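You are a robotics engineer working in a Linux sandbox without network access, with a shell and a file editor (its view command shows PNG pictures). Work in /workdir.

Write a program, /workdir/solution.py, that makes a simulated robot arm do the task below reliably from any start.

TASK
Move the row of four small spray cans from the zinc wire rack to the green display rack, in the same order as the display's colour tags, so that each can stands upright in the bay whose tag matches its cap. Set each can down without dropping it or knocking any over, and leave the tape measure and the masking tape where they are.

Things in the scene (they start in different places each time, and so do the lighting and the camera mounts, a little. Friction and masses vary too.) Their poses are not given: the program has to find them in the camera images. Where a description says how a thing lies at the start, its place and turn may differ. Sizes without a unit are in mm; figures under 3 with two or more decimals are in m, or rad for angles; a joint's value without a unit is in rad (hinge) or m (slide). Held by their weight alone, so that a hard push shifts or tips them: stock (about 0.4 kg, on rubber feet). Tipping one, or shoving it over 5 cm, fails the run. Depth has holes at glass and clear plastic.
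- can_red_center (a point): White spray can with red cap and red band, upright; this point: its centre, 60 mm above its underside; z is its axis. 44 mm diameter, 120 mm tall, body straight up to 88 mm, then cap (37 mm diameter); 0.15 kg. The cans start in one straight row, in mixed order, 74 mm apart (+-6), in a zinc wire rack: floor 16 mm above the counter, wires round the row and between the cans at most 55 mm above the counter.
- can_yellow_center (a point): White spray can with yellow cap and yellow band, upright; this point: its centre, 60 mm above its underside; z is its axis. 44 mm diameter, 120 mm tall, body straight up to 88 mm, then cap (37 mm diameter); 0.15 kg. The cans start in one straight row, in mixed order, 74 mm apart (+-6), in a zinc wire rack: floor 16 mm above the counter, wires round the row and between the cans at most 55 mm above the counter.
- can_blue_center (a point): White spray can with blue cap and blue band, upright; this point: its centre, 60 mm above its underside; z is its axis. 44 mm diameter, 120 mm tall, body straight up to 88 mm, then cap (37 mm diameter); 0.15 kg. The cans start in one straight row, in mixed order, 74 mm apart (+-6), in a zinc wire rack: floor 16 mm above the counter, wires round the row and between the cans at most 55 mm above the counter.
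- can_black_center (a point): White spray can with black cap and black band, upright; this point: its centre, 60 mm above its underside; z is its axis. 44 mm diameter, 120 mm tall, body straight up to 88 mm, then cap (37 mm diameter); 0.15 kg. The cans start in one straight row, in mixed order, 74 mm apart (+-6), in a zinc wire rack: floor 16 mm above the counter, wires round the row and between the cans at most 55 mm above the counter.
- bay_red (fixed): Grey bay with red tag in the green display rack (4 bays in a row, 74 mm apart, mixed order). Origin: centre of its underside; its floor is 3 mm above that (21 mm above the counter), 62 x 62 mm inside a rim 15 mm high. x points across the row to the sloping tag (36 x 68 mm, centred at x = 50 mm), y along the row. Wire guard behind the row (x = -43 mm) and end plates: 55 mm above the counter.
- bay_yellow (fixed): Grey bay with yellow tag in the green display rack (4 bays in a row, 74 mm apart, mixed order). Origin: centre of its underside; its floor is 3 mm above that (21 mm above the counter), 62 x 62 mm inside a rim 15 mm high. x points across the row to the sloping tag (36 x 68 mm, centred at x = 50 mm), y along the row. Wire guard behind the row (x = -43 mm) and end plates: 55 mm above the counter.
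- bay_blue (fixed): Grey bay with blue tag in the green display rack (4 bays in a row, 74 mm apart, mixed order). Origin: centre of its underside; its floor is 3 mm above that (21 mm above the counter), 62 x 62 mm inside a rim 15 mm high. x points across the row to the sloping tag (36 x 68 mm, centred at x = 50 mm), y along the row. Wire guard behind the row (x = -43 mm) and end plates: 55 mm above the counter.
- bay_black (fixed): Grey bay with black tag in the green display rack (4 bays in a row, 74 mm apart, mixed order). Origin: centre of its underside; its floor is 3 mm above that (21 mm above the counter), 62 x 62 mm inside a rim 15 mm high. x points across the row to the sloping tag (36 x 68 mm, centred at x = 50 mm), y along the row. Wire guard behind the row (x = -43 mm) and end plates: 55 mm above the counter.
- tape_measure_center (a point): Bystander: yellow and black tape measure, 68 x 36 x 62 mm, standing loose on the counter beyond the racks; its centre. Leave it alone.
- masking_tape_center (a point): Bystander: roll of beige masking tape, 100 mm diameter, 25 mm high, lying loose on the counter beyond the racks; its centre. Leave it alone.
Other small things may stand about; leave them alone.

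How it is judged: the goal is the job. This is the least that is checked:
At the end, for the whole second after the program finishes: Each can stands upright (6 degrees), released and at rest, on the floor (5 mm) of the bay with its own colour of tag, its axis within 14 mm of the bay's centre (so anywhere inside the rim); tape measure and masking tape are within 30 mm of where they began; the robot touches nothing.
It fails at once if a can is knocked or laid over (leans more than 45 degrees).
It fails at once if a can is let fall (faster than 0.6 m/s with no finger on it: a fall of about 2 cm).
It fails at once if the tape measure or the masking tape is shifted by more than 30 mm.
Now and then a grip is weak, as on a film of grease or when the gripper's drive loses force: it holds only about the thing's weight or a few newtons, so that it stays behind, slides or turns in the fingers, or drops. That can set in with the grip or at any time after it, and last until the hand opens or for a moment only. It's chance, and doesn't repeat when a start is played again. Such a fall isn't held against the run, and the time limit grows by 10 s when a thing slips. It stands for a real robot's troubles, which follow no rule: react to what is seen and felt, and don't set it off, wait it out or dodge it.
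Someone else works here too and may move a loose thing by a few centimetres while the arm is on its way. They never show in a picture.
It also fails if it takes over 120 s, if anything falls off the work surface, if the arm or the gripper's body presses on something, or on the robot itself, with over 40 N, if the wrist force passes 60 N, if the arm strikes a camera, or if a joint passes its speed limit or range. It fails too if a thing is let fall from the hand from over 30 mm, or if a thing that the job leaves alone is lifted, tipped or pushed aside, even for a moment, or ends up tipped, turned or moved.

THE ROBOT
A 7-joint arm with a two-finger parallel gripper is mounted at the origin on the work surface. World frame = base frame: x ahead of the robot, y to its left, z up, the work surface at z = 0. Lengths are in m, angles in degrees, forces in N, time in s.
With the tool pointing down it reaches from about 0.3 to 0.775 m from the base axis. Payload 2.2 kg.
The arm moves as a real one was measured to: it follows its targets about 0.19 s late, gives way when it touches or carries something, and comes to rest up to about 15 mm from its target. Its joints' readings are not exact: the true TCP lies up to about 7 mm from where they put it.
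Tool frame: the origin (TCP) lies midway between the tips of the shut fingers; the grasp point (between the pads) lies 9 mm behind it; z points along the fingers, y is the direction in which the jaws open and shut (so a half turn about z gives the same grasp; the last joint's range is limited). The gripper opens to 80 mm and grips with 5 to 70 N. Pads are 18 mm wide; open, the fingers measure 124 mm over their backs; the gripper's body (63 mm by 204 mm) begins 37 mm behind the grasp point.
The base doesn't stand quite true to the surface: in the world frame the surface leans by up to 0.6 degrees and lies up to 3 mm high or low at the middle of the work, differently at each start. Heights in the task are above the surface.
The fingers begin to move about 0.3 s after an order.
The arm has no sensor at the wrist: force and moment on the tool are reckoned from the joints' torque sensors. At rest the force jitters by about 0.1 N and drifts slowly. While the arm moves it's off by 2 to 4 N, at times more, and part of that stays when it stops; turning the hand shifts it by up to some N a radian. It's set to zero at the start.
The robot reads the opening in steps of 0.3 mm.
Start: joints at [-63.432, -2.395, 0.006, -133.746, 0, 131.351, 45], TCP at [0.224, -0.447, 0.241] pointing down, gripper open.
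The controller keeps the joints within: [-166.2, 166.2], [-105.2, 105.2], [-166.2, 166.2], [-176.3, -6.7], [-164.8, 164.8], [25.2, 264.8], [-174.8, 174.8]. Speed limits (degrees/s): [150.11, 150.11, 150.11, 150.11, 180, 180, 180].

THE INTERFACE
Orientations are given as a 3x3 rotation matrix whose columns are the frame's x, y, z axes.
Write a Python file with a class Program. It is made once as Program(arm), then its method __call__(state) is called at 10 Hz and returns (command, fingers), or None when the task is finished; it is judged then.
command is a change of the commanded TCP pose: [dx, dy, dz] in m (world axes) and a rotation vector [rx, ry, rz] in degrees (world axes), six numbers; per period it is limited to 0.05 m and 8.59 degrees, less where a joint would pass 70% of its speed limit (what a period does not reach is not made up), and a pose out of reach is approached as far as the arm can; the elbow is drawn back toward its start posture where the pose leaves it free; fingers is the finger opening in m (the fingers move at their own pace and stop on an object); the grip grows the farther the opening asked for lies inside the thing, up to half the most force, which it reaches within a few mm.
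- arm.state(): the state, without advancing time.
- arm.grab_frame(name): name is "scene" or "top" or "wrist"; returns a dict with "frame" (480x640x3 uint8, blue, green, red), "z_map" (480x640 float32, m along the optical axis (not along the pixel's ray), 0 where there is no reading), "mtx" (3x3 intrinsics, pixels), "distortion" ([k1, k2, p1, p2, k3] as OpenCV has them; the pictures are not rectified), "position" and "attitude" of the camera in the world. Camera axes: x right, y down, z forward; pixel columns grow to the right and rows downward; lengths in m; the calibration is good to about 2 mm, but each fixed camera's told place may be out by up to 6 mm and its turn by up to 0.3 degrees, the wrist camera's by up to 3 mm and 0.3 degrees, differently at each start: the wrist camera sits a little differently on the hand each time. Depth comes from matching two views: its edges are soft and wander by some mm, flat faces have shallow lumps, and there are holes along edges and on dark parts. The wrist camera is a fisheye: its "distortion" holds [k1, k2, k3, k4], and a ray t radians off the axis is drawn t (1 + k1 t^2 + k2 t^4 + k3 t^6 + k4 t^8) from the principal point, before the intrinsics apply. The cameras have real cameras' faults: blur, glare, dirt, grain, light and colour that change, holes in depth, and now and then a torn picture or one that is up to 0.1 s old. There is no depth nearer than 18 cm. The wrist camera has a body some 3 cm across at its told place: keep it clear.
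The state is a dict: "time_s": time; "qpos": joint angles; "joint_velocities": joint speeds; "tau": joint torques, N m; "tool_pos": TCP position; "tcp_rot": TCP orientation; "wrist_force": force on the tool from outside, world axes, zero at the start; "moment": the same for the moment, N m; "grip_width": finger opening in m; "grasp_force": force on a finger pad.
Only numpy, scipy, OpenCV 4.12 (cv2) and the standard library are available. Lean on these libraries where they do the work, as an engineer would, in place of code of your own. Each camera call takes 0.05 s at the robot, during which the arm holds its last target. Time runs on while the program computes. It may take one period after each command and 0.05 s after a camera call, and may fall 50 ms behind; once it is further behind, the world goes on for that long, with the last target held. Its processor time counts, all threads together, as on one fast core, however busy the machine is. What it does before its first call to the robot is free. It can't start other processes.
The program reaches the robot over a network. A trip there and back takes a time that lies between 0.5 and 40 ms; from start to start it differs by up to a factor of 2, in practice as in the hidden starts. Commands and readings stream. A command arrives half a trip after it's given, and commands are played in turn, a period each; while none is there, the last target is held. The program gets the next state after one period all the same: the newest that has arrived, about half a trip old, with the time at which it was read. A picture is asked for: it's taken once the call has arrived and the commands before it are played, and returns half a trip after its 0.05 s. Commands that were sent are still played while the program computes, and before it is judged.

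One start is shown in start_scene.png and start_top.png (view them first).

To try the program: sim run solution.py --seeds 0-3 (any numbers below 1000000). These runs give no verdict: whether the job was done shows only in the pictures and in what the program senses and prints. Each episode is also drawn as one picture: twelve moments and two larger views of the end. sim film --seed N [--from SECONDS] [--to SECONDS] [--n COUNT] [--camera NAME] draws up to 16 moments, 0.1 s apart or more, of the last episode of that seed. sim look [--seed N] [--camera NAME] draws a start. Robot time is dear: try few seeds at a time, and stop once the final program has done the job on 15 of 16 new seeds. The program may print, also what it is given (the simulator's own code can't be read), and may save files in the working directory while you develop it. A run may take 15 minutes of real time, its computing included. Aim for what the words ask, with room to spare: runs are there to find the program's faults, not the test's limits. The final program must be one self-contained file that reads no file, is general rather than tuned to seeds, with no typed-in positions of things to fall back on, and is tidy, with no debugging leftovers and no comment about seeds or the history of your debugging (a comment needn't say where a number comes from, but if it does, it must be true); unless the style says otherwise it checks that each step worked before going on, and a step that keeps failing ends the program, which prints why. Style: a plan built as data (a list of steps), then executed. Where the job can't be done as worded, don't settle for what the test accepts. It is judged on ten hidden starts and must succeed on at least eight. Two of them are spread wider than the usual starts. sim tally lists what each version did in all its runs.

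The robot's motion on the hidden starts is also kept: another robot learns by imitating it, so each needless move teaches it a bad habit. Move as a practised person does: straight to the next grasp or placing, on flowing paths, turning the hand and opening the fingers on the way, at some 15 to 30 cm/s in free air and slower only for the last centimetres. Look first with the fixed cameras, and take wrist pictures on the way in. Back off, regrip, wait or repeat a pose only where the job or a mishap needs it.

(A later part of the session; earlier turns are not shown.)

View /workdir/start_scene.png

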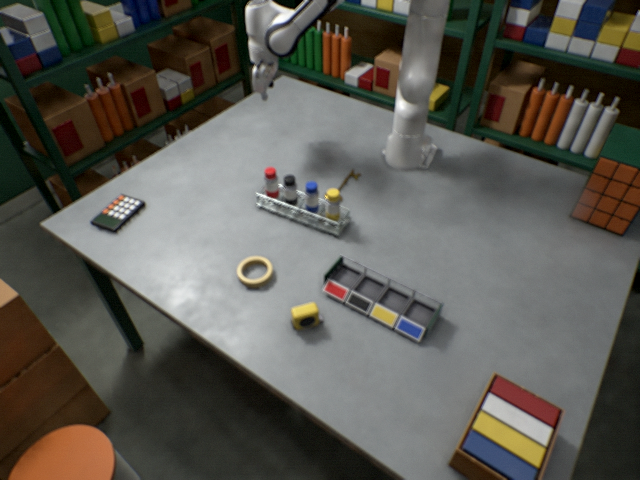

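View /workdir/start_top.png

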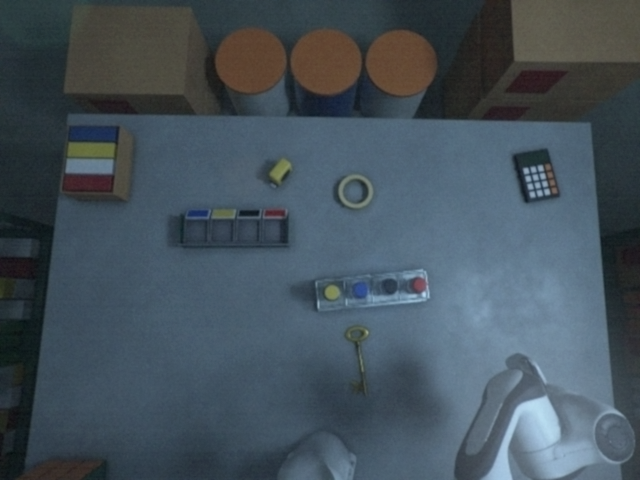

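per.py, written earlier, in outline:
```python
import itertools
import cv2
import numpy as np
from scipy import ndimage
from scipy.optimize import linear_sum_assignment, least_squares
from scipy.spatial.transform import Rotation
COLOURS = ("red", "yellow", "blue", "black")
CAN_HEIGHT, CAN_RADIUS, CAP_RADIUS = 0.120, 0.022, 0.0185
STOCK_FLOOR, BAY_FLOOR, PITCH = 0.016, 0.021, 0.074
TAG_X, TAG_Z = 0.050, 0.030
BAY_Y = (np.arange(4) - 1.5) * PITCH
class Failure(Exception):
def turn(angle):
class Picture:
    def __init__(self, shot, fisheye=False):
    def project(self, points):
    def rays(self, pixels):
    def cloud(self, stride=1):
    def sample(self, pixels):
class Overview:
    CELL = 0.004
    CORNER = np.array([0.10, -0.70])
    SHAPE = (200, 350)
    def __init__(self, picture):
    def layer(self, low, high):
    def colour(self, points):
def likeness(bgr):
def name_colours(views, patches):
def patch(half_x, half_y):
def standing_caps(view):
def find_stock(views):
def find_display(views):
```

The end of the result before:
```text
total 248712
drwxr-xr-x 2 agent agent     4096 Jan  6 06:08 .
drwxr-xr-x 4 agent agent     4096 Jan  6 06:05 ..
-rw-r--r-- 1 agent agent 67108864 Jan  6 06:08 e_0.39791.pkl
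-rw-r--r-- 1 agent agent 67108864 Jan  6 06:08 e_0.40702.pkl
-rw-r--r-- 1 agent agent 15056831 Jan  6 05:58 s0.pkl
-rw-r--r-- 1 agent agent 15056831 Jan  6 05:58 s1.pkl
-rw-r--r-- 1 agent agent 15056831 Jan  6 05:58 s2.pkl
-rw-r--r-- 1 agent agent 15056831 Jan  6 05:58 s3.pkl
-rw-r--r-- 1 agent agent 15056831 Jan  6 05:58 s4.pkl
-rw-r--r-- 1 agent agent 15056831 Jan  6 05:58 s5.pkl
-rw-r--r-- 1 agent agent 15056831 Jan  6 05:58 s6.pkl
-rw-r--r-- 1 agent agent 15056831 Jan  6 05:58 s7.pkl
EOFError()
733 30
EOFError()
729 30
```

```bash
cd /workdir; rm data/e_*; cat > v3.py <<'E'
from per import *
import pickle
np.set_printoptions(precision=1,suppress=True,linewidth=200)
log,shots=pickle.load(open('data/e0.pkl','rb'))
ims=[]
for k,(ph,s0,f,s1) in enumerate(shots):
    im=f['frame'].copy();cv2.putText(im,f'{k} {ph[1]} {s1["tool_pos"][2]:.3f}',(5,25),0,.8,(0,0,255),2);ims.append(im)
    print(k,ph,round(s0['time_s'],3),round(s1['time_s'],3),1e3*s0['tcp_rot'].T@(f['position']-s0['tool_pos']),1e3*s1['tcp_rot'].T@(f['position']-s1['tool_pos']))
ims=[ims[i] for i in (0,1,3,5,7,8,11,14,16,18,19,21)]
cv2.imwrite('pics/w.png',np.vstack([np.hstack(ims[i:i+3]) for i in (0,3,6,9)]))
for ph,s,p,R,ref,f in log[:205]:
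    print(ph[1],'%.2f'%s['time_s'],1e3*p,1e3*(s['tool_pos']-p),Rotation.from_matrix(s['tcp_rot']@R.T).as_rotvec(degrees=True),s['wrist_force'],'%.1f %.1f'%(s['grip_width']*1e3,s['grasp_force']))
E
python3 v3.py
```

View /workdir/pics/w.png

```text
0 ('red', 'over') 2.867 2.933 [ 71.1  -4.7 -92. ] [ 59.4   6.5 -92.9]
1 ('red', 'over') 3.333 3.408 [ 72.2  -3.6 -92.1] [ 60.5   1.7 -92.7]
2 ('red', 'over') 3.808 3.875 [ 69.6  -2.1 -92.1] [ 64.4  -0.7 -92.6]
3 ('red', 'over') 4.875 4.95 [ 68.5  -1.4 -92.2] [ 67.9  -2.4 -92.4]
4 ('red', 'down') 5.15 5.217 [ 68.3  -1.6 -92.2] [ 68.2  -1.9 -92.5]
5 ('red', 'down') 5.617 5.692 [ 68.3  -1.5 -90. ] [ 68.3  -2.  -97.4]
6 ('red', 'down') 6.092 6.158 [ 68.3  -1.7 -90.6] [ 68.3  -1.7 -97. ]
7 ('red', 'down') 7.158 7.233 [ 68.2  -1.9 -92.1] [ 68.4  -1.3 -92.6]
8 ('red', 'close') 8.433 8.5 [ 68.3  -1.7 -92.3] [ 68.3  -1.7 -92.3]
9 ('red', 'lift') 8.6 8.675 [ 68.3  -1.7 -92.3] [ 68.3  -1.7 -92.3]
10 ('red', 'lift') 9.475 9.542 [ 68.2  -1.9 -96.7] [ 68.7  -1.  -79.9]
11 ('red', 'carry') 11.042 11.117 [ 62.7   1.  -92.2] [ 79.5  -6.9 -92.5]
12 ('red', 'carry') 11.517 11.583 [ 65.2  -0.5 -92.3] [ 77.8  -5.3 -92.1]
13 ('red', 'carry') 11.983 12.058 [ 65.6  -0.8 -92.2] [ 73.3  -3.3 -92.4]
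14 ('red', 'carry') 13.058 13.125 [ 68.2  -1.6 -92.6] [ 68.6  -2.1 -91.3]
15 ('red', 'lower') 13.325 13.4 [ 68.2  -1.6 -92.2] [ 68.3  -1.8 -92.8]
16 ('red', 'lower') 13.8 13.867 [ 68.3  -1.6 -87.7] [  68.3   -2.  -106.2]
17 ('red', 'lower') 14.867 14.942 [ 68.3  -1.7 -92.4] [ 68.3  -1.7 -92. ]
18 ('red', 'open') 17.542 17.608 [ 68.3  -1.7 -92.2] [ 68.3  -1.7 -92.3]
19 ('red', 'open') 18.508 18.583 [ 68.3  -1.7 -92.2] [ 68.3  -1.7 -92.3]
20 ('red', 'up') 19.183 19.25 [ 68.2  -1.4 -96.4] [ 68.5  -2.4 -79. ]
21 ('blue', 'over') 21.15 21.225 [ 73.8  -4.3 -92.1] [ 57.5   3.5 -92.5]
22 ('blue', 'over') 21.625 21.692 [ 71.1  -3.1 -92.2] [ 59.9   2.7 -92.4]
23 ('blue', 'over') 22.092 22.167 [ 70.2  -2.9 -92.3] [ 64.8   0.5 -92.3]
24 ('blue', 'over') 23.167 23.233 [ 68.3  -2.  -92. ] [ 68.1  -1.  -92.9]
25 ('blue', 'down') 23.433 23.508 [ 68.3  -1.8 -92.2] [ 68.4  -1.7 -92.4]
26 ('blue', 'down') 23.908 23.975 [ 68.3  -1.8 -90.7] [ 68.4  -1.6 -97.4]
27 ('blue', 'down') 24.375 24.45 [ 68.3  -1.7 -89.8] [ 68.3  -1.8 -97. ]
28 ('blue', 'down') 25.45 25.517 [ 68.3  -1.5 -92.4] [ 68.2  -2.3 -92. ]
29 ('blue', 'close') 26.717 26.792 [ 68.3  -1.7 -92.2] [ 68.3  -1.7 -92.3]
over 0.00 [ 223.6 -444.7  239.6] [-0.4 -1.4  0.1] [ 0.2  0.1 -0.3] [0. 0. 0.] 80.4 0.0
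over 0.37 [ 224.9 -440.8  239.3] [-1.8 -5.3  0.5] [ 0.2  0.1 -1.3] [-0.1 -0.7 -0.2] 80.4 0.0
over 0.47 [ 227.  -434.4  238.7] [ -3.9 -11.7   1. ] [ 0.2  0.1 -2.9] [-0.9 -0.8 -0.8] 80.4 0.0
over 0.57 [ 229.9 -425.6  238. ] [ -6.7 -19.6   1. ] [ 0.3  0.1 -5. ] [-0.6 -0.4 -1.4] 80.4 0.0
over 0.67 [ 233.5 -414.8  237. ] [ -9.1 -27.9   0.2] [ 0.5  0.3 -6.9] [-1.5 -0.6 -0.4] 80.1 0.0
over 0.77 [ 237.8 -402.   235.9] [-10.7 -35.8  -1.1] [ 0.7  0.5 -8.6] [-2.5  0.6  0.8] 80.1 0.0
over 0.87 [ 242.6 -387.3  234.6] [-11.9 -42.7  -1.9] [  1.    0.7 -10.2] [-1.8 -1.2 -0.7] 80.1 0.0
over 0.97 [ 248.  -371.   233.1] [-13.  -48.7  -1.8] [  1.2   0.9 -11.6] [-1.6  0.2 -1.8] 80.1 0.0
over 1.07 [ 253.9 -353.2  231.6] [-14.1 -54.1  -1.2] [  1.2   1.1 -12.8] [-2.  -1.2 -0.3] 80.1 0.0
over 1.17 [ 260.3 -334.1  229.9] [-15.2 -58.9  -0.4] [  1.1   1.2 -14. ] [-3.3  0.5 -0.2] 80.1 0.0
over 1.27 [ 267.  -313.7  228.1] [-16.4 -63.1   0.2] [  1.    1.4 -14.9] [-3.4 -0.2  0.2] 80.1 0.0
over 1.37 [ 274.1 -292.4  226.2] [-17.6 -66.8   0.7] [  0.9   1.6 -15.8] [-4.1  1.5 -2.1] 80.1 0.0
over 1.47 [ 281.4 -270.2  224.3] [-18.4 -69.8   1.1] [  0.8   1.7 -16.6] [-4.7  0.1 -0.3] 80.1 0.0
over 1.57 [ 289.  -247.2  222.2] [-19.  -72.1   1.5] [  0.7   1.8 -17.2] [-6.2 -0.  -1.4] 80.1 0.0
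over 1.67 [ 296.8 -223.7  220.2] [-19.5 -73.9   1.9] [  0.7   1.8 -17.8] [-6.7  1.  -1. ] 80.1 0.0
over 1.77 [ 304.7 -199.8  218.1] [-19.9 -75.1   2.3] [  0.6   1.8 -18.2] [-5.5 -1.  -2. ] 80.1 0.0
over 1.87 [ 312.7 -175.7  215.9] [-20.2 -75.9   2.7] [  0.6   1.8 -18.6] [-7.1  0.5 -2.4] 80.1 0.0
over 1.97 [ 320.8 -151.5  213.8] [-20.6 -76.1   3. ] [  0.5   1.8 -18.8] [-6.1 -0.9 -0.9] 80.1 0.0
over 2.07 [ 328.8 -127.4  211.7] [-20.9 -76.    3.4] [  0.4   1.8 -18.9] [-8.5 -3.1 -2.6] 80.1 0.0
over 2.17 [ 336.7 -103.5  209.6] [-21.1 -75.4   3.7] [  0.2   1.8 -18.9] [-8.1 -2.2 -0.8] 80.1 0.0
over 2.27 [344.5 -80.  207.5] [-21.4 -74.4   4.1] [  0.1   1.7 -18.7] [-9.9 -3.3 -0.2] 80.1 0.0
over 2.37 [352.1 -57.  205.5] [-21.5 -73.    4.3] [ -0.    1.6 -18.5] [-9.  -5.3 -2. ] 80.1 0.0
over 2.47 [359.4 -34.8 203.5] [-21.5 -71.4   4.6] [ -0.1   1.5 -18.1] [-8.2 -4.5 -0.9] 80.1 0.0
over 2.57 [366.5 -13.4 201.7] [-21.9 -69.3   5.6] [ -0.3   1.3 -17.6] [-7.4 -4.9 -0.6] 80.1 0.0
over 2.67 [373.2   6.9 199.9] [-22.6 -67.    7.1] [ -0.5   1.  -16.9] [-8.9 -4.6 -1.2] 80.1 0.0
over 2.77 [379.6  26.  198.2] [-24.2 -64.4   7.4] [ -0.7   0.7 -16.2] [-9.3 -5.  -1.7] 80.1 0.0
over 2.87 [385.5  43.8 196.6] [-25.6 -61.5   7. ] [ -0.9   0.4 -15.3] [-9.2 -8.5 -1. ] 80.1 0.0
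over 3.03 [390.9  60.1 195.2] [-22.4 -46.6   5.8] [ -0.8   0.3 -11.9] [-6.6 -6.  -0.8] 80.1 0.0
over 3.13 [395.7  74.8 193.9] [-22.9 -48.7   5.7] [ -0.7   0.3 -12.3] [ -8.8 -10.7  -1. ] 80.1 0.0
over 3.23 [400.   87.6 192.8] [-22.3 -48.6   5.8] [ -0.4   0.3 -11.9] [-7.8 -9.6 -1.7] 80.1 0.0
over 3.33 [403.6  98.5 191.8] [-20.7 -44.4   5.6] [ -0.2   0.3 -10.9] [-8.3 -8.6 -0.9] 80.1 0.0
over 3.51 [406.5 107.2 191. ] [-16.  -28.    4.3] [ 0.3  0.5 -7.8] [-7.4 -7.9 -1.6] 80.1 0.0
over 3.61 [408.6 113.6 190.5] [-15.3 -26.3   3.5] [ 0.3  0.6 -7.3] [ -8.6 -11.5  -3.8] 80.1 0.0
over 3.71 [409.9 117.6 190.1] [-13.7 -22.9   3. ] [ 0.3  0.6 -6.1] [ -7.3 -10.8  -1.1] 80.1 0.0
over 3.81 [410.4 118.9 190. ] [-11.4 -16.4   2.4] [ 0.3  0.7 -4.5] [ -7.5 -11.6  -1.7] 80.1 0.0
over 3.98 [410.4 118.9 190. ] [-8.2 -5.5  1.1] [ 0.3  0.7 -2.2] [ -7.4 -10.1  -1.6] 80.1 0.0
over 4.08 [410.4 118.9 190. ] [-7.4 -2.5  0.5] [ 0.3  0.8 -1.5] [-8.  -9.3 -1. ] 80.1 0.0
over 4.17 [410.4 118.9 190. ] [-6.8 -1.4  0.1] [ 0.2  0.8 -1.2] [-7.2 -9.5 -1. ] 80.1 0.0
over 4.28 [410.4 118.9 190. ] [-6.5 -1.5 -0. ] [ 0.2  0.9 -1.1] [ -6.2 -10.2  -1.1] 80.1 0.0
over 4.38 [412.3 119.5 190. ] [-8.3 -2.3  0. ] [ 0.2  0.9 -1. ] [ -7.5 -10.6  -2.5] 80.1 0.0
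over 4.47 [414.2 120.  190. ] [-10.1  -3.1   0.2] [ 0.3  0.8 -1. ] [ -7.2 -10.4  -2.3] 80.1 0.0
over 4.58 [416.  120.6 189.9] [-11.6  -3.7   0.4] [ 0.3  0.8 -0.9] [ -7.6 -10.7  -2.1] 80.1 0.0
over 4.67 [417.4 121.1 189.7] [-12.   -3.9   0.9] [ 0.3  0.8 -0.8] [-9.  -9.6 -1.6] 80.1 0.0
over 4.78 [418.4 121.5 189.5] [-11.4  -3.8   1.3] [ 0.3  0.8 -0.6] [ -8.  -11.5  -1.4] 80.1 0.0
over 4.88 [418.9 121.7 189.3] [-10.1  -3.5   1.4] [ 0.3  0.7 -0.5] [ -8.5 -10.7  -1.9] 80.1 0.0
down 5.05 [418.9 121.7 187. ] [-7.6 -2.9  3.1] [ 0.4  0.8 -0.4] [ -7.9 -10.7  -0.9] 80.1 0.0
down 5.15 [418.9 121.7 180.8] [-6.9 -2.6  8.9] [ 0.4  0.9 -0.3] [ -9.1 -11.4  -0.8] 80.1 0.0
down 5.32 [418.9 121.7 171.8] [-6.3 -2.5 16.7] [ 0.4  0.9 -0.2] [ -7.5 -10.6  -2. ] 80.1 0.0
down 5.42 [418.9 121.7 160.8] [-5.8 -2.3 26.2] [ 0.5  0.8 -0.2] [ -8.6 -11.   -0.3] 80.1 0.0
down 5.52 [418.9 121.7 148.8] [-4.6 -2.  34.5] [ 0.5  0.7 -0. ] [ -7.4 -11.9  -0.3] 80.1 0.0
down 5.62 [418.9 121.7 136.8] [-3.2 -1.8 39.6] [0.5 0.6 0.1] [ -9.  -10.6   0.1] 80.1 0.0
down 5.79 [418.9 121.7 125.8] [-2.8 -2.1 32. ] [0.5 0.8 0.2] [ -6.8 -10.1  -2.1] 80.1 0.0
down 5.89 [418.9 121.7 116.7] [-2.7 -2.1 32.1] [0.5 0.9 0.2] [ -6.4 -11.6  -0.9] 80.1 0.0
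down 5.99 [418.9 121.7 110.5] [-2.2 -2.1 29.3] [0.5 0.8 0.2] [-7.3 -8.4 -0.2] 80.1 0.0
down 6.09 [418.9 121.7 108.3] [-2.3 -2.2 21.9] [0.5 0.8 0.2] [-6.9 -9.8 -3.4] 80.1 0.0
down 6.26 [418.9 121.7 108.3] [-2.8 -2.2  7.5] [0.5 1.  0.2] [ -7.4 -10.3  -2.6] 80.1 0.0
down 6.36 [418.9 121.7 108.3] [-3.3 -2.2  2.5] [0.5 1.1 0.2] [ -6.5 -10.5  -0.4] 80.1 0.0
down 6.46 [418.9 121.7 108.3] [-3.4 -2.3  0.4] [0.5 1.2 0.2] [ -7.7 -10.3  -0.1] 80.1 0.0
down 6.56 [418.9 121.7 108.3] [-3.4 -2.3  0.2] [0.5 1.1 0.2] [ -8.  -10.5   0.1] 80.1 0.0
down 6.66 [417.3 121.5 108.4] [-1.8 -2.   0. ] [0.5 1.1 0.3] [-7.9 -9.7  0.5] 80.1 0.0
down 6.76 [415.8 121.3 108.6] [-0.2 -1.8 -0.2] [0.5 1.1 0.3] [-8.2 -9.4  0.1] 80.1 0.0
down 6.86 [414.2 121.1 108.8] [ 1.3 -1.6 -0.4] [0.4 1.1 0.3] [-8.6 -9.3 -0.3] 80.1 0.0
down 6.96 [412.7 120.9 108.9] [ 2.8 -1.2 -0.5] [0.4 1.1 0.3] [-8.7 -9.4  0.1] 80.1 0.0
down 7.06 [411.2 120.6 109.2] [ 4.1 -0.8 -0.8] [0.4 1.1 0.3] [-8.8 -9.5 -0.3] 80.1 0.0
down 7.16 [409.9 120.4 109.5] [ 4.7 -0.6 -1.6] [0.4 1.2 0.4] [-7.9 -9.6  0.9] 80.1 0.0
close 7.33 [409.9 120.4 109.5] [ 2.9 -0.8 -2.8] [0.3 1.3 0.4] [ -7.1 -11.3  -1.8] 80.1 0.0
close 7.43 [409.9 120.4 109.5] [ 2.2 -0.9 -3.3] [0.3 1.3 0.4] [ -6.1 -12.1  -1.6] 80.1 0.0
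close 7.53 [409.9 120.4 109.5] [ 1.6 -1.1 -3.7] [0.3 1.3 0.4] [ -5.  -10.3  -1. ] 80.1 0.0
close 7.63 [409.9 120.4 109.5] [ 1.5 -1.2 -3.8] [0.3 1.3 0.4] [-5.  -9.7 -1.4] 80.1 0.0
close 7.73 [409.9 120.4 109.5] [ 1.4 -1.2 -3.9] [0.2 1.3 0.4] [-4.7 -9.3 -1.5] 75.2 0.0
close 7.83 [409.9 120.4 109.5] [ 1.5 -1.2 -3.9] [0.2 1.3 0.4] [-4.8 -9.3 -1.3] 66.1 0.0
close 7.93 [409.9 120.4 109.5] [ 1.5 -1.2 -3.9] [0.2 1.3 0.4] [-4.2 -9.2 -1.7] 56.1 0.0
close 8.03 [409.9 120.4 109.5] [ 1.7 -1.3 -3.8] [0.2 1.3 0.4] [-4.4 -9.3 -0.9] 46.0 0.2
close 8.13 [409.9 120.4 109.5] [ 1.7 -1.4 -3.8] [0.2 1.3 0.4] [-4.5 -8.7 -0.7] 42.6 35.0
close 8.23 [409.9 120.4 109.5] [ 1.7 -1.3 -3.8] [0.2 1.3 0.5] [-4.8 -9.1  0.1] 42.6 35.0
close 8.33 [409.9 120.4 109.5] [ 1.7 -1.3 -3.8] [0.2 1.3 0.5] [-5.1 -9.5  0.3] 42.6 35.0
close 8.43 [409.9 120.4 109.5] [ 1.7 -1.3 -3.8] [0.2 1.2 0.5] [-5.5 -9.4  0.5] 42.6 35.0
lift 8.60 [409.9 120.4 115. ] [ 1.7 -1.3 -9.3] [0.1 1.2 0.5] [-5.3 -9.4  0.3] 42.6 35.0
lift 8.78 [409.9 120.4 129.8] [  1.7  -1.3 -24.1] [0.1 1.2 0.5] [-5.1 -9.4  0.1] 42.6 35.0
lift 8.88 [409.9 120.4 151.2] [  1.7  -1.2 -45.4] [0.1 1.2 0.5] [-5.7 -9.2 -3. ] 42.6 35.0
lift 8.97 [409.9 120.4 176.6] [  2.8  -1.1 -68.4] [0.2 0.9 0.5] [ -6.3 -12.5  -3.3] 42.6 35.0
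lift 9.07 [409.9 120.4 203.4] [  3.3  -1.3 -86.8] [0.1 0.8 0.5] [ -7.5 -11.6  -4.9] 42.6 35.0
lift 9.18 [409.9 120.4 228.7] [  3.6  -1.9 -95.4] [-0.1  0.9  0.5] [ -7.4 -10.   -3. ] 42.6 35.0
lift 9.28 [409.9 120.4 250.2] [  4.9  -2.1 -92.1] [-0.3  0.9  0.5] [ -7.3 -10.3  -3.2] 42.6 35.0
lift 9.38 [409.9 120.4 265. ] [  6.1  -2.2 -78. ] [-0.5  0.7  0.5] [ -7.9 -11.2  -3.1] 42.6 35.0
lift 9.47 [409.9 120.4 270.5] [  6.2  -2.5 -55. ] [-0.6  0.4  0.5] [ -5.6 -12.   -3.1] 42.6 35.0
carry 9.64 [410.8 118.4 270.5] [  3.4  -1.1 -19.1] [-0.6 -0.3  0.4] [ -6.7 -13.   -0.7] 42.6 35.0
carry 9.74 [413.5 112.8 270.5] [-0.8  4.1 -9.6] [-0.6 -0.6  0.1] [-7.3 -9.9 -2.5] 42.6 35.0
carry 9.84 [417.7 103.8 270.5] [-6.1 12.5 -6.8] [-0.6 -0.5 -0.4] [ -6.4 -10.4  -1.1] 42.6 35.0
carry 9.94 [423.3  91.9 270.5] [-11.5  22.8  -6.8] [-0.5 -0.5 -1.3] [ -7.2 -10.7  -1.8] 42.6 35.0
carry 10.04 [430.2  77.3 270.5] [-17.2  33.2  -6.8] [-0.3 -0.4 -2.2] [-8.5 -8.2 -3.1] 42.6 35.0
carry 10.14 [438.2  60.5 270.5] [-23.2  43.1  -6.6] [-0.  -0.4 -2.8] [-7.2 -9.3 -3.3] 42.6 35.0
carry 10.24 [447.   41.7 270.5] [-28.3  52.   -6.1] [ 0.3 -0.3 -3.2] [-7.7 -7.7 -1.9] 42.6 35.0
carry 10.34 [456.6  21.4 270.5] [-32.1  59.   -5.5] [ 0.7 -0.3 -3.7] [ -9.4 -10.1  -3.3] 42.6 35.0
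carry 10.44 [466.8  -0.2 270.5] [-34.7  63.9  -5. ] [ 0.8 -0.4 -4. ] [-8.4 -8.2 -3.1] 42.6 35.0
carry 10.54 [477.4 -22.6 270.5] [-36.6  67.4  -4.7] [ 0.9 -0.4 -4.3] [-7.2 -9.9 -2.3] 42.6 35.0
carry 10.64 [488.2 -45.6 270.5] [-38.   70.   -4.5] [ 1.  -0.5 -4.5] [ -6.2 -12.1  -3.1] 42.6 35.0
carry 10.74 [499.1 -68.7 270.5] [-38.8  71.8  -4.4] [ 1.  -0.6 -4.6] [-6.8 -9.  -3.7] 42.6 35.0
carry 10.84 [509.9 -91.7 270.5] [-39.2  72.5  -4.2] [ 1.  -0.8 -4.7] [-7.3 -9.5 -2.4] 42.6 35.0
carry 10.94 [ 520.5 -114.1  270.5] [-39.2  71.8  -4.1] [ 0.8 -0.8 -4.6] [ -6.6 -10.5  -3.7] 42.6 35.0
carry 11.04 [ 530.7 -135.7  270.5] [-38.9  69.7  -4. ] [ 0.5 -0.8 -4.5] [ -6.8 -12.1  -1.9] 42.6 35.0
carry 11.22 [ 540.3 -156.   270.5] [-31.6  50.5  -4.1] [-0.3 -0.7 -3.6] [ -7.9 -13.   -4.8] 42.6 35.0
carry 11.32 [ 549.1 -174.8  270.5] [-33.4  54.5  -5. ] [-0.6 -0.5 -3.7] [ -5.8 -12.2  -4. ] 42.6 35.0
carry 11.42 [ 557.1 -191.6  270.5] [-33.5  56.8  -5. ] [-0.7 -0.4 -3.5] [ -6.2 -11.8  -3.9] 42.6 35.0
carry 11.52 [ 563.9 -206.2  270.5] [-31.8  53.9  -4.3] [-0.7 -0.4 -3.2] [ -5.8 -11.2  -2.5] 42.6 35.0
carry 11.68 [ 569.6 -218.1  270.5] [-24.1  35.6  -4. ] [-0.7 -0.4 -2.5] [ -4.7 -12.4  -1.6] 42.6 35.0
carry 11.78 [ 573.8 -227.1  270.5] [-22.7  32.2  -5.2] [-0.7 -0.2 -2.4] [ -3.8 -11.4  -3.9] 42.6 35.0
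carry 11.88 [ 576.4 -232.7  270.5] [-19.8  27.1  -5.6] [-0.8 -0.1 -2. ] [ -4.8 -12.6  -1.7] 42.6 35.0
carry 11.98 [ 577.4 -234.6  270.5] [-15.4  18.3  -5.6] [-0.9 -0.  -1.5] [ -6.4 -13.1  -2.9] 42.6 35.0
carry 12.16 [ 577.4 -234.6  270.5] [-8.6  3.1 -6. ] [-1.   0.1 -0.9] [ -6.  -11.6  -3.2] 42.6 35.0
carry 12.26 [ 577.4 -234.6  270.5] [-6.5 -0.5 -6.6] [-1.   0.2 -0.7] [ -7.9 -10.4  -2.8] 42.6 35.0
carry 12.36 [ 577.4 -234.6  270.5] [-4.9 -1.1 -7.1] [-1.   0.2 -0.6] [ -7.1 -10.6  -1.4] 42.6 35.0
carry 12.46 [ 577.4 -234.6  270.5] [-3.8 -0.4 -7.2] [-0.9  0.2 -0.5] [ -6.6 -11.4  -3.5] 42.6 35.0
carry 12.56 [ 578.5 -235.2  272.5] [-4.4  0.9 -9. ] [-0.7  0.1 -0.5] [ -5.4 -11.   -3. ] 42.6 35.0
carry 12.66 [ 579.5 -235.8  274.4] [ -5.1   1.9 -11. ] [-0.6  0.1 -0.4] [ -4.7 -11.2  -2.8] 42.6 35.0
carry 12.76 [ 580.5 -236.5  276.3] [ -5.9   2.6 -12.5] [-0.5  0.  -0.4] [ -5.1 -10.3  -2.6] 42.6 35.0
carry 12.86 [ 581.3 -237.1  277.7] [ -6.1   3.  -12.5] [-0.4  0.  -0.5] [ -5.2 -12.5  -2.9] 42.6 35.0
carry 12.96 [ 581.8 -237.6  278.5] [ -5.8   3.1 -11.2] [-0.3 -0.  -0.5] [ -5.3 -13.4  -2.8] 42.6 35.0
carry 13.06 [ 582.1 -237.9  278.6] [-5.1  3.  -9.1] [-0.2 -0.1 -0.5] [ -4.3 -11.8  -2.7] 42.6 35.0
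lower 13.22 [ 582.1 -237.9  270.5] [-3.7  2.3  1.6] [-0.1 -0.2 -0.5] [ -5.9 -12.8  -3.3] 42.6 35.0
lower 13.32 [ 582.1 -237.9  250.1] [-3.3  2.  22.3] [-0.1 -0.2 -0.5] [ -7.9 -13.8  -3.4] 42.6 35.0
lower 13.50 [ 582.1 -237.9  223.6] [-3.5  2.2 45.1] [ 0.1  0.1 -0.5] [ -6.6 -10.6  -1.7] 42.6 35.0
lower 13.60 [ 582.1 -237.9  197.2] [-4.   2.3 65.9] [ 0.3  0.5 -0.5] [ -5.4 -12.5  -0.5] 42.6 35.0
lower 13.70 [ 582.1 -237.9  176.8] [-3.4  2.  73.1] [ 0.3  0.7 -0.5] [ -5.9 -12.8  -1.5] 42.6 35.0
lower 13.80 [ 582.1 -237.9  168.6] [-2.9  1.4 58.4] [ 0.2  0.8 -0.5] [ -4.5 -12.5  -0.6] 42.6 35.0
lower 13.97 [ 582.1 -237.9  168.6] [-4.   1.2 14.1] [ 0.   1.4 -0.5] [ -6.5 -11.3  -3.4] 42.6 35.0
lower 14.07 [ 582.1 -237.9  168.6] [-4.3  1.1 -2.2] [ 0.   1.8 -0.4] [ -6.6 -12.7  -4.1] 42.6 35.0
lower 14.17 [ 582.1 -237.9  168.6] [-3.9  1.  -9. ] [ 0.   1.8 -0.4] [ -5.6 -12.1  -2.3] 42.6 35.0
lower 14.27 [ 582.1 -237.9  168.6] [-3.5  1.  -9.5] [ 0.1  1.8 -0.4] [ -6.9 -12.1  -2. ] 42.6 35.0
lower 14.37 [ 581.7 -237.6  168.9] [-2.9  0.5 -9.6] [ 0.1  1.6 -0.5] [ -6.4 -12.1  -2.5] 42.6 35.0
lower 14.47 [ 581.4 -237.3  169.1] [-2.5  0.3 -9.9] [ 0.2  1.6 -0.5] [ -6.  -13.1  -2.3] 42.6 35.0
lower 14.57 [ 581.  -237.1  169.4] [ -2.    0.2 -10.3] [ 0.3  1.6 -0.5] [ -6.9 -13.3  -2.4] 42.6 35.0
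lower 14.67 [ 580.7 -236.9  169.7] [ -1.5   0.3 -10.6] [ 0.4  1.5 -0.5] [ -5.8 -12.5  -3.3] 42.6 35.0
lower 14.77 [ 580.2 -236.8  169.9] [ -1.    0.5 -10.8] [ 0.4  1.5 -0.5] [ -5.8 -12.   -3.6] 42.6 35.0
lower 14.87 [ 579.7 -236.8  170.1] [ -0.3   0.7 -10.8] [ 0.5  1.4 -0.5] [ -5.9 -12.7  -3.2] 42.6 35.0
set 15.04 [ 579.7 -236.8  167.1] [-0.1  0.8 -7.1] [ 0.6  1.3 -0.5] [ -6.4 -12.3  -3.2] 42.6 35.0
set 15.14 [ 579.7 -236.8  164.1] [-0.   0.8 -3.8] [ 0.6  1.3 -0.5] [ -7.5 -12.4  -2.7] 42.6 35.0
set 15.24 [ 579.7 -236.8  161.1] [ 0.   0.8 -0.8] [ 0.7  1.3 -0.5] [ -6.7 -12.9  -2.3] 42.6 35.0
set 15.34 [ 579.7 -236.8  158.1] [-0.   0.9  2. ] [ 0.8  1.2 -0.5] [ -6.6 -13.1  -3. ] 42.6 35.0
set 15.44 [ 579.7 -236.8  155.1] [-0.3  1.2  4.1] [ 0.8  1.2 -0.5] [ -6.9 -13.   -3.5] 42.6 35.0
set 15.54 [ 579.7 -236.8  152.1] [-1.1  1.6  5.6] [ 0.8  1.1 -0.5] [ -6.5 -13.8  -3.3] 42.6 35.0
set 15.64 [ 579.7 -236.8  149.1] [-1.8  2.   6.6] [ 0.9  1.1 -0.6] [ -2.4 -11.2  -4.1] 42.6 35.0
set 15.74 [ 579.7 -236.8  146.1] [-2.2  2.2  6.9] [ 0.9  1.1 -0.6] [ -4.7 -11.4  -2.3] 42.6 35.0
set 15.84 [ 579.7 -236.8  143.1] [-2.4  2.4  6.9] [ 0.9  1.1 -0.6] [ -7.9 -12.1  -2.2] 42.6 35.0
set 15.94 [ 579.7 -236.8  140.1] [-2.4  2.4  6.7] [ 1.   1.1 -0.5] [-5.2 -9.7 -3. ] 42.6 35.0
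set 16.04 [ 579.7 -236.8  137.1] [-2.4  2.4  6.6] [ 1.   1.1 -0.5] [ -5.2 -12.9  -2.5] 42.6 35.0
set 16.14 [ 579.7 -236.8  134.1] [-2.4  2.4  6.5] [ 1.   1.1 -0.5] [ -6.6 -12.   -2.7] 42.6 35.0
set 16.24 [ 579.7 -236.8  131.1] [-2.4  2.3  6.5] [ 1.   1.1 -0.5] [ -6.  -11.7  -0.8] 42.6 35.0
set 16.34 [ 579.7 -236.8  128.1] [-2.4  2.3  6.5] [ 0.9  1.1 -0.5] [ -7.5 -12.7  -0.8] 42.6 35.0
set 16.44 [ 579.7 -236.8  125.1] [-2.4  2.2  6.6] [ 0.9  1.1 -0.4] [ -4.7 -11.2  -3.2] 42.6 35.0
set 16.54 [ 579.7 -236.8  122.1] [-2.5  2.2  6.6] [ 0.9  1.1 -0.4] [ -4.3 -10.8  -2.6] 42.6 35.0
set 16.64 [ 579.7 -236.8  119.1] [-2.5  2.2  6.7] [ 0.9  1.1 -0.4] [-7.4 -9.8 -3.1] 42.6 35.0
set 16.74 [ 579.7 -236.8  116.1] [-2.5  2.2  6.7] [ 0.9  1.1 -0.4] [ -6.3 -10.7  -3. ] 42.6 35.0
set 16.84 [ 579.7 -236.8  113.1] [-2.5  2.1  6.7] [ 0.9  1.1 -0.4] [ -4.8 -11.7  -1.7] 42.6 35.0
set 16.94 [ 579.7 -236.8  110.1] [-2.5  2.1  6.7] [ 0.9  1.1 -0.3] [ -5.5 -13.5  -4. ] 42.6 35.0
set 17.04 [ 579.7 -236.8  107.1] [-2.5  2.1  6.7] [ 0.9  1.1 -0.3] [ -6.  -11.1  -0.3] 42.6 35.0
set 17.14 [ 579.7 -236.8  104.1] [-2.5  2.1  6.7] [ 0.9  1.1 -0.3] [ -6.  -11.1  -2.1] 42.6 35.0
set 17.24 [ 579.7 -236.8  101.1] [-2.2  2.3  8.9] [ 0.9  1.  -0.3] [ -7.5 -11.5   0.3] 42.6 35.0
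set 17.34 [ 579.7 -236.8   98.1] [-2.2  2.3 11.8] [ 0.9  1.  -0.2] [ -7.2 -12.    1.2] 42.6 35.0
set 17.44 [ 579.7 -236.8   95.1] [-2.2  2.2 14.8] [ 0.9  1.  -0.2] [ -8.  -12.6   3.3] 42.6 35.0
open 17.54 [ 579.7 -236.8   95.1] [-2.2  2.2 14.7] [ 0.9  1.  -0.2] [ -8.7 -13.    4.8] 42.6 35.0
open 17.71 [ 579.7 -236.8   95.1] [-2.2  2.2 14.6] [ 0.9  1.  -0.2] [-10.1 -12.5   5.8] 42.6 34.9
open 17.81 [ 579.7 -236.8   95.1] [-2.2  2.2 14.6] [ 0.9  1.  -0.1] [-10.1 -11.9   6. ] 42.6 34.9
open 17.91 [ 579.7 -236.8   95.1] [-2.2  2.2 14.6] [ 0.9  1.  -0.1] [-10.1 -11.9   5.9] 42.6 34.9
open 18.01 [ 579.7 -236.8   95.1] [-1.6  2.1 13.1] [ 0.8  0.8 -0.1] [ -4.4 -12.1   0. ] 47.5 0.0
open 18.11 [ 579.7 -236.8   95.1] [-1.9  2.   7.1] [ 0.8  0.8 -0.1] [ -5.5 -12.   -1.3] 56.9 0.0
open 18.21 [ 579.7 -236.8   95.1] [-1.1  1.1  4.8] [ 0.7  0.6 -0.1] [ -7.7 -12.    0.2] 66.6 0.0
open 18.31 [ 579.7 -236.8   95.1] [-1.2  1.   4.8] [ 0.7  0.6 -0.1] [ -7.2 -13.    0.4] 76.4 0.0
open 18.41 [ 579.7 -236.8   95.1] [-1.1  1.2  4.8] [ 0.7  0.6 -0.1] [ -7.  -13.5   1. ] 79.5 0.0
open 18.51 [ 579.7 -236.8   95.1] [-1.1  1.2  4.8] [ 0.7  0.6 -0.1] [ -7.  -13.5   2. ] 80.1 0.0
up 18.68 [ 579.7 -236.8  102.9] [-1.1  1.1 -3. ] [ 0.7  0.6 -0.1] [ -7.2 -13.    2. ] 80.1 0.0
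up 18.78 [ 579.7 -236.8  122.3] [ -1.1   1.1 -22.4] [ 0.7  0.6 -0.1] [ -7.1 -12.8   1.9] 80.1 0.0
up 18.88 [ 579.7 -236.8  147.6] [ -1.    1.1 -47.6] [ 0.7  0.6 -0. ] [ -6.2 -13.7  -0.1] 80.1 0.0
up 18.98 [ 579.7 -236.8  172.9] [ -0.3   0.9 -71. ] [ 0.6  0.4 -0. ] [ -6.9 -12.5  -3.7] 80.1 0.0
up 19.08 [ 579.7 -236.8  192.3] [  2.    0.2 -80.7] [0.5 0.  0.1] [ -5.6 -11.   -2.6] 80.1 0.0
up 19.18 [ 579.7 -236.8  200.1] [  4.   -0.4 -68.5] [ 0.5 -0.1  0.1] [ -7.5 -12.7  -3.9] 80.1 0.0
over 19.35 [ 579.1 -235.1  200.1] [  6.5  -2.5 -25.3] [ 0.5 -0.5  0.3] [ -6.2 -12.9  -2.3] 80.1 0.0
over 19.45 [ 577.3 -230.1  200.1] [ 7.3 -7.2 -8.5] [ 0.5 -0.8  0.5] [ -4.8 -11.3   0.5] 80.1 0.0
over 19.55 [ 574.5 -222.1  200.1] [  9.5 -14.7  -1. ] [ 0.5 -0.9  0.9] [ -4.7 -10.3   0.2] 80.1 0.0
over 19.65 [ 570.6 -211.3  200.1] [ 13.2 -24.2  -0.6] [ 0.5 -0.8  1.3] [ -5.4 -10.7   1.3] 80.1 0.0
over 19.75 [ 565.9 -198.   200.1] [ 16.7 -33.7  -3.3] [ 0.7 -0.5  1.7] [ -5.9 -12.   -1.3] 80.1 0.0
over 19.85 [ 560.4 -182.5  200.1] [ 19.9 -42.5  -6.4] [ 1.  -0.1  2. ] [ -6.1 -13.2  -1.4] 80.1 0.0
over 19.95 [ 554.2 -165.   200.1] [ 22.7 -50.2  -8. ] [1.3 0.4 2.3] [ -6.9 -13.5  -1.4] 80.1 0.0
over 20.05 [ 547.3 -145.8  200.1] [ 25.2 -56.3  -8.1] [1.5 0.8 2.6] [ -5.5 -12.4  -1.1] 80.1 0.0
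over 20.15 [ 540.  -125.2  200.1] [ 28.  -60.8  -7.3] [1.5 0.9 2.8] [ -4.9 -13.6  -0.5] 80.1 0.0
over 20.25 [ 532.2 -103.4  200.1] [ 30.4 -64.2  -6.6] [1.5 1.  3.1] [ -5.4 -11.8  -1.7] 80.1 0.0
over 20.35 [524.1 -80.6 200.1] [ 32.1 -66.8  -6.2] [1.5 1.1 3.3] [ -6.9 -13.9  -1.6] 80.1 0.0
over 20.45 [515.8 -57.3 200.1] [ 33.2 -68.8  -6.1] [1.5 1.1 3.4] [ -6.5 -11.2  -2.8] 80.1 0.0
over 20.55 [507.4 -33.5 200.1] [ 33.9 -70.1  -6.1] [1.5 1.2 3.5] [ -4.7 -13.2  -1.9] 80.1 0.0
over 20.65 [498.8  -9.6 200.1] [ 34.1 -70.7  -6. ] [1.5 1.3 3.6] [ -5.3 -12.3  -0.5] 80.1 0.0
over 20.75 [490.4  14.2 200.1] [ 33.8 -70.6  -5.8] [1.5 1.4 3.7] [ -7.9 -11.8  -0.1] 80.1 0.0
over 20.85 [482.   37.6 200.1] [ 33.2 -69.8  -5.6] [1.4 1.4 3.7] [ -6.2 -11.4  -0.1] 80.1 0.0
over 20.95 [474.   60.3 200.1] [ 32.1 -68.4  -5.3] [1.2 1.5 3.7] [ -5.8 -11.4  -0.2] 80.1 0.0
over 21.05 [466.2  82.2 200.1] [ 30.8 -66.4  -5.1] [1.  1.5 3.7] [ -8.8 -11.9  -0.9] 80.1 0.0
over 21.15 [458.8 102.8 200.1] [ 29.1 -63.8  -4.8] [0.8 1.5 3.7] [ -6.6 -11.9   0.2] 80.1 0.0
over 21.32 [452.  122.  200.1] [ 21.3 -46.4  -4.3] [0.4 1.5 3.2] [ -7.  -10.4  -0.2] 80.1 0.0
over 21.43 [445.8 139.5 200.1] [ 21.7 -51.1  -3.9] [0.3 1.4 3.3] [-5.7 -8.6 -3.3] 80.1 0.0
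over 21.52 [440.3 155.  200.1] [ 21.8 -53.3  -3.8] [0.1 1.4 3.1] [ -7.7 -10.7  -0.7] 80.1 0.0
over 21.62 [435.5 168.2 200.1] [ 20.6 -50.   -4. ] [0.  1.4 2.9] [ -6.3 -12.4  -2. ] 80.1 0.0
over 21.79 [431.7 179.  200.1] [ 14.1 -32.4  -4. ] [-0.2  1.3  2.4] [-7.6 -8.6  0.1] 80.1 0.0
over 21.89 [428.9 187.1 200.1] [ 12.8 -29.9  -3.8] [-0.3  1.3  2.3] [ -6.  -12.4  -1.8] 80.1 0.0
over 21.99 [427.1 192.1 200.1] [ 11.2 -26.1  -3.7] [-0.3  1.3  2. ] [ -6.9 -10.8  -0.5] 80.1 0.0
over 22.09 [426.5 193.8 200.1] [  8.4 -19.   -3.7] [-0.3  1.2  1.5] [ -7.8 -10.8  -1.6] 80.1 0.0
over 22.27 [426.5 193.8 200.1] [ 3.4 -6.8 -3.6] [-0.4  1.2  1.1] [-8.6 -9.5 -1.4] 80.1 0.0
over 22.37 [426.5 193.8 200.1] [ 2.2 -3.9 -3.6] [-0.4  1.2  0.9] [-7.1 -8.7 -0. ] 80.1 0.0
```

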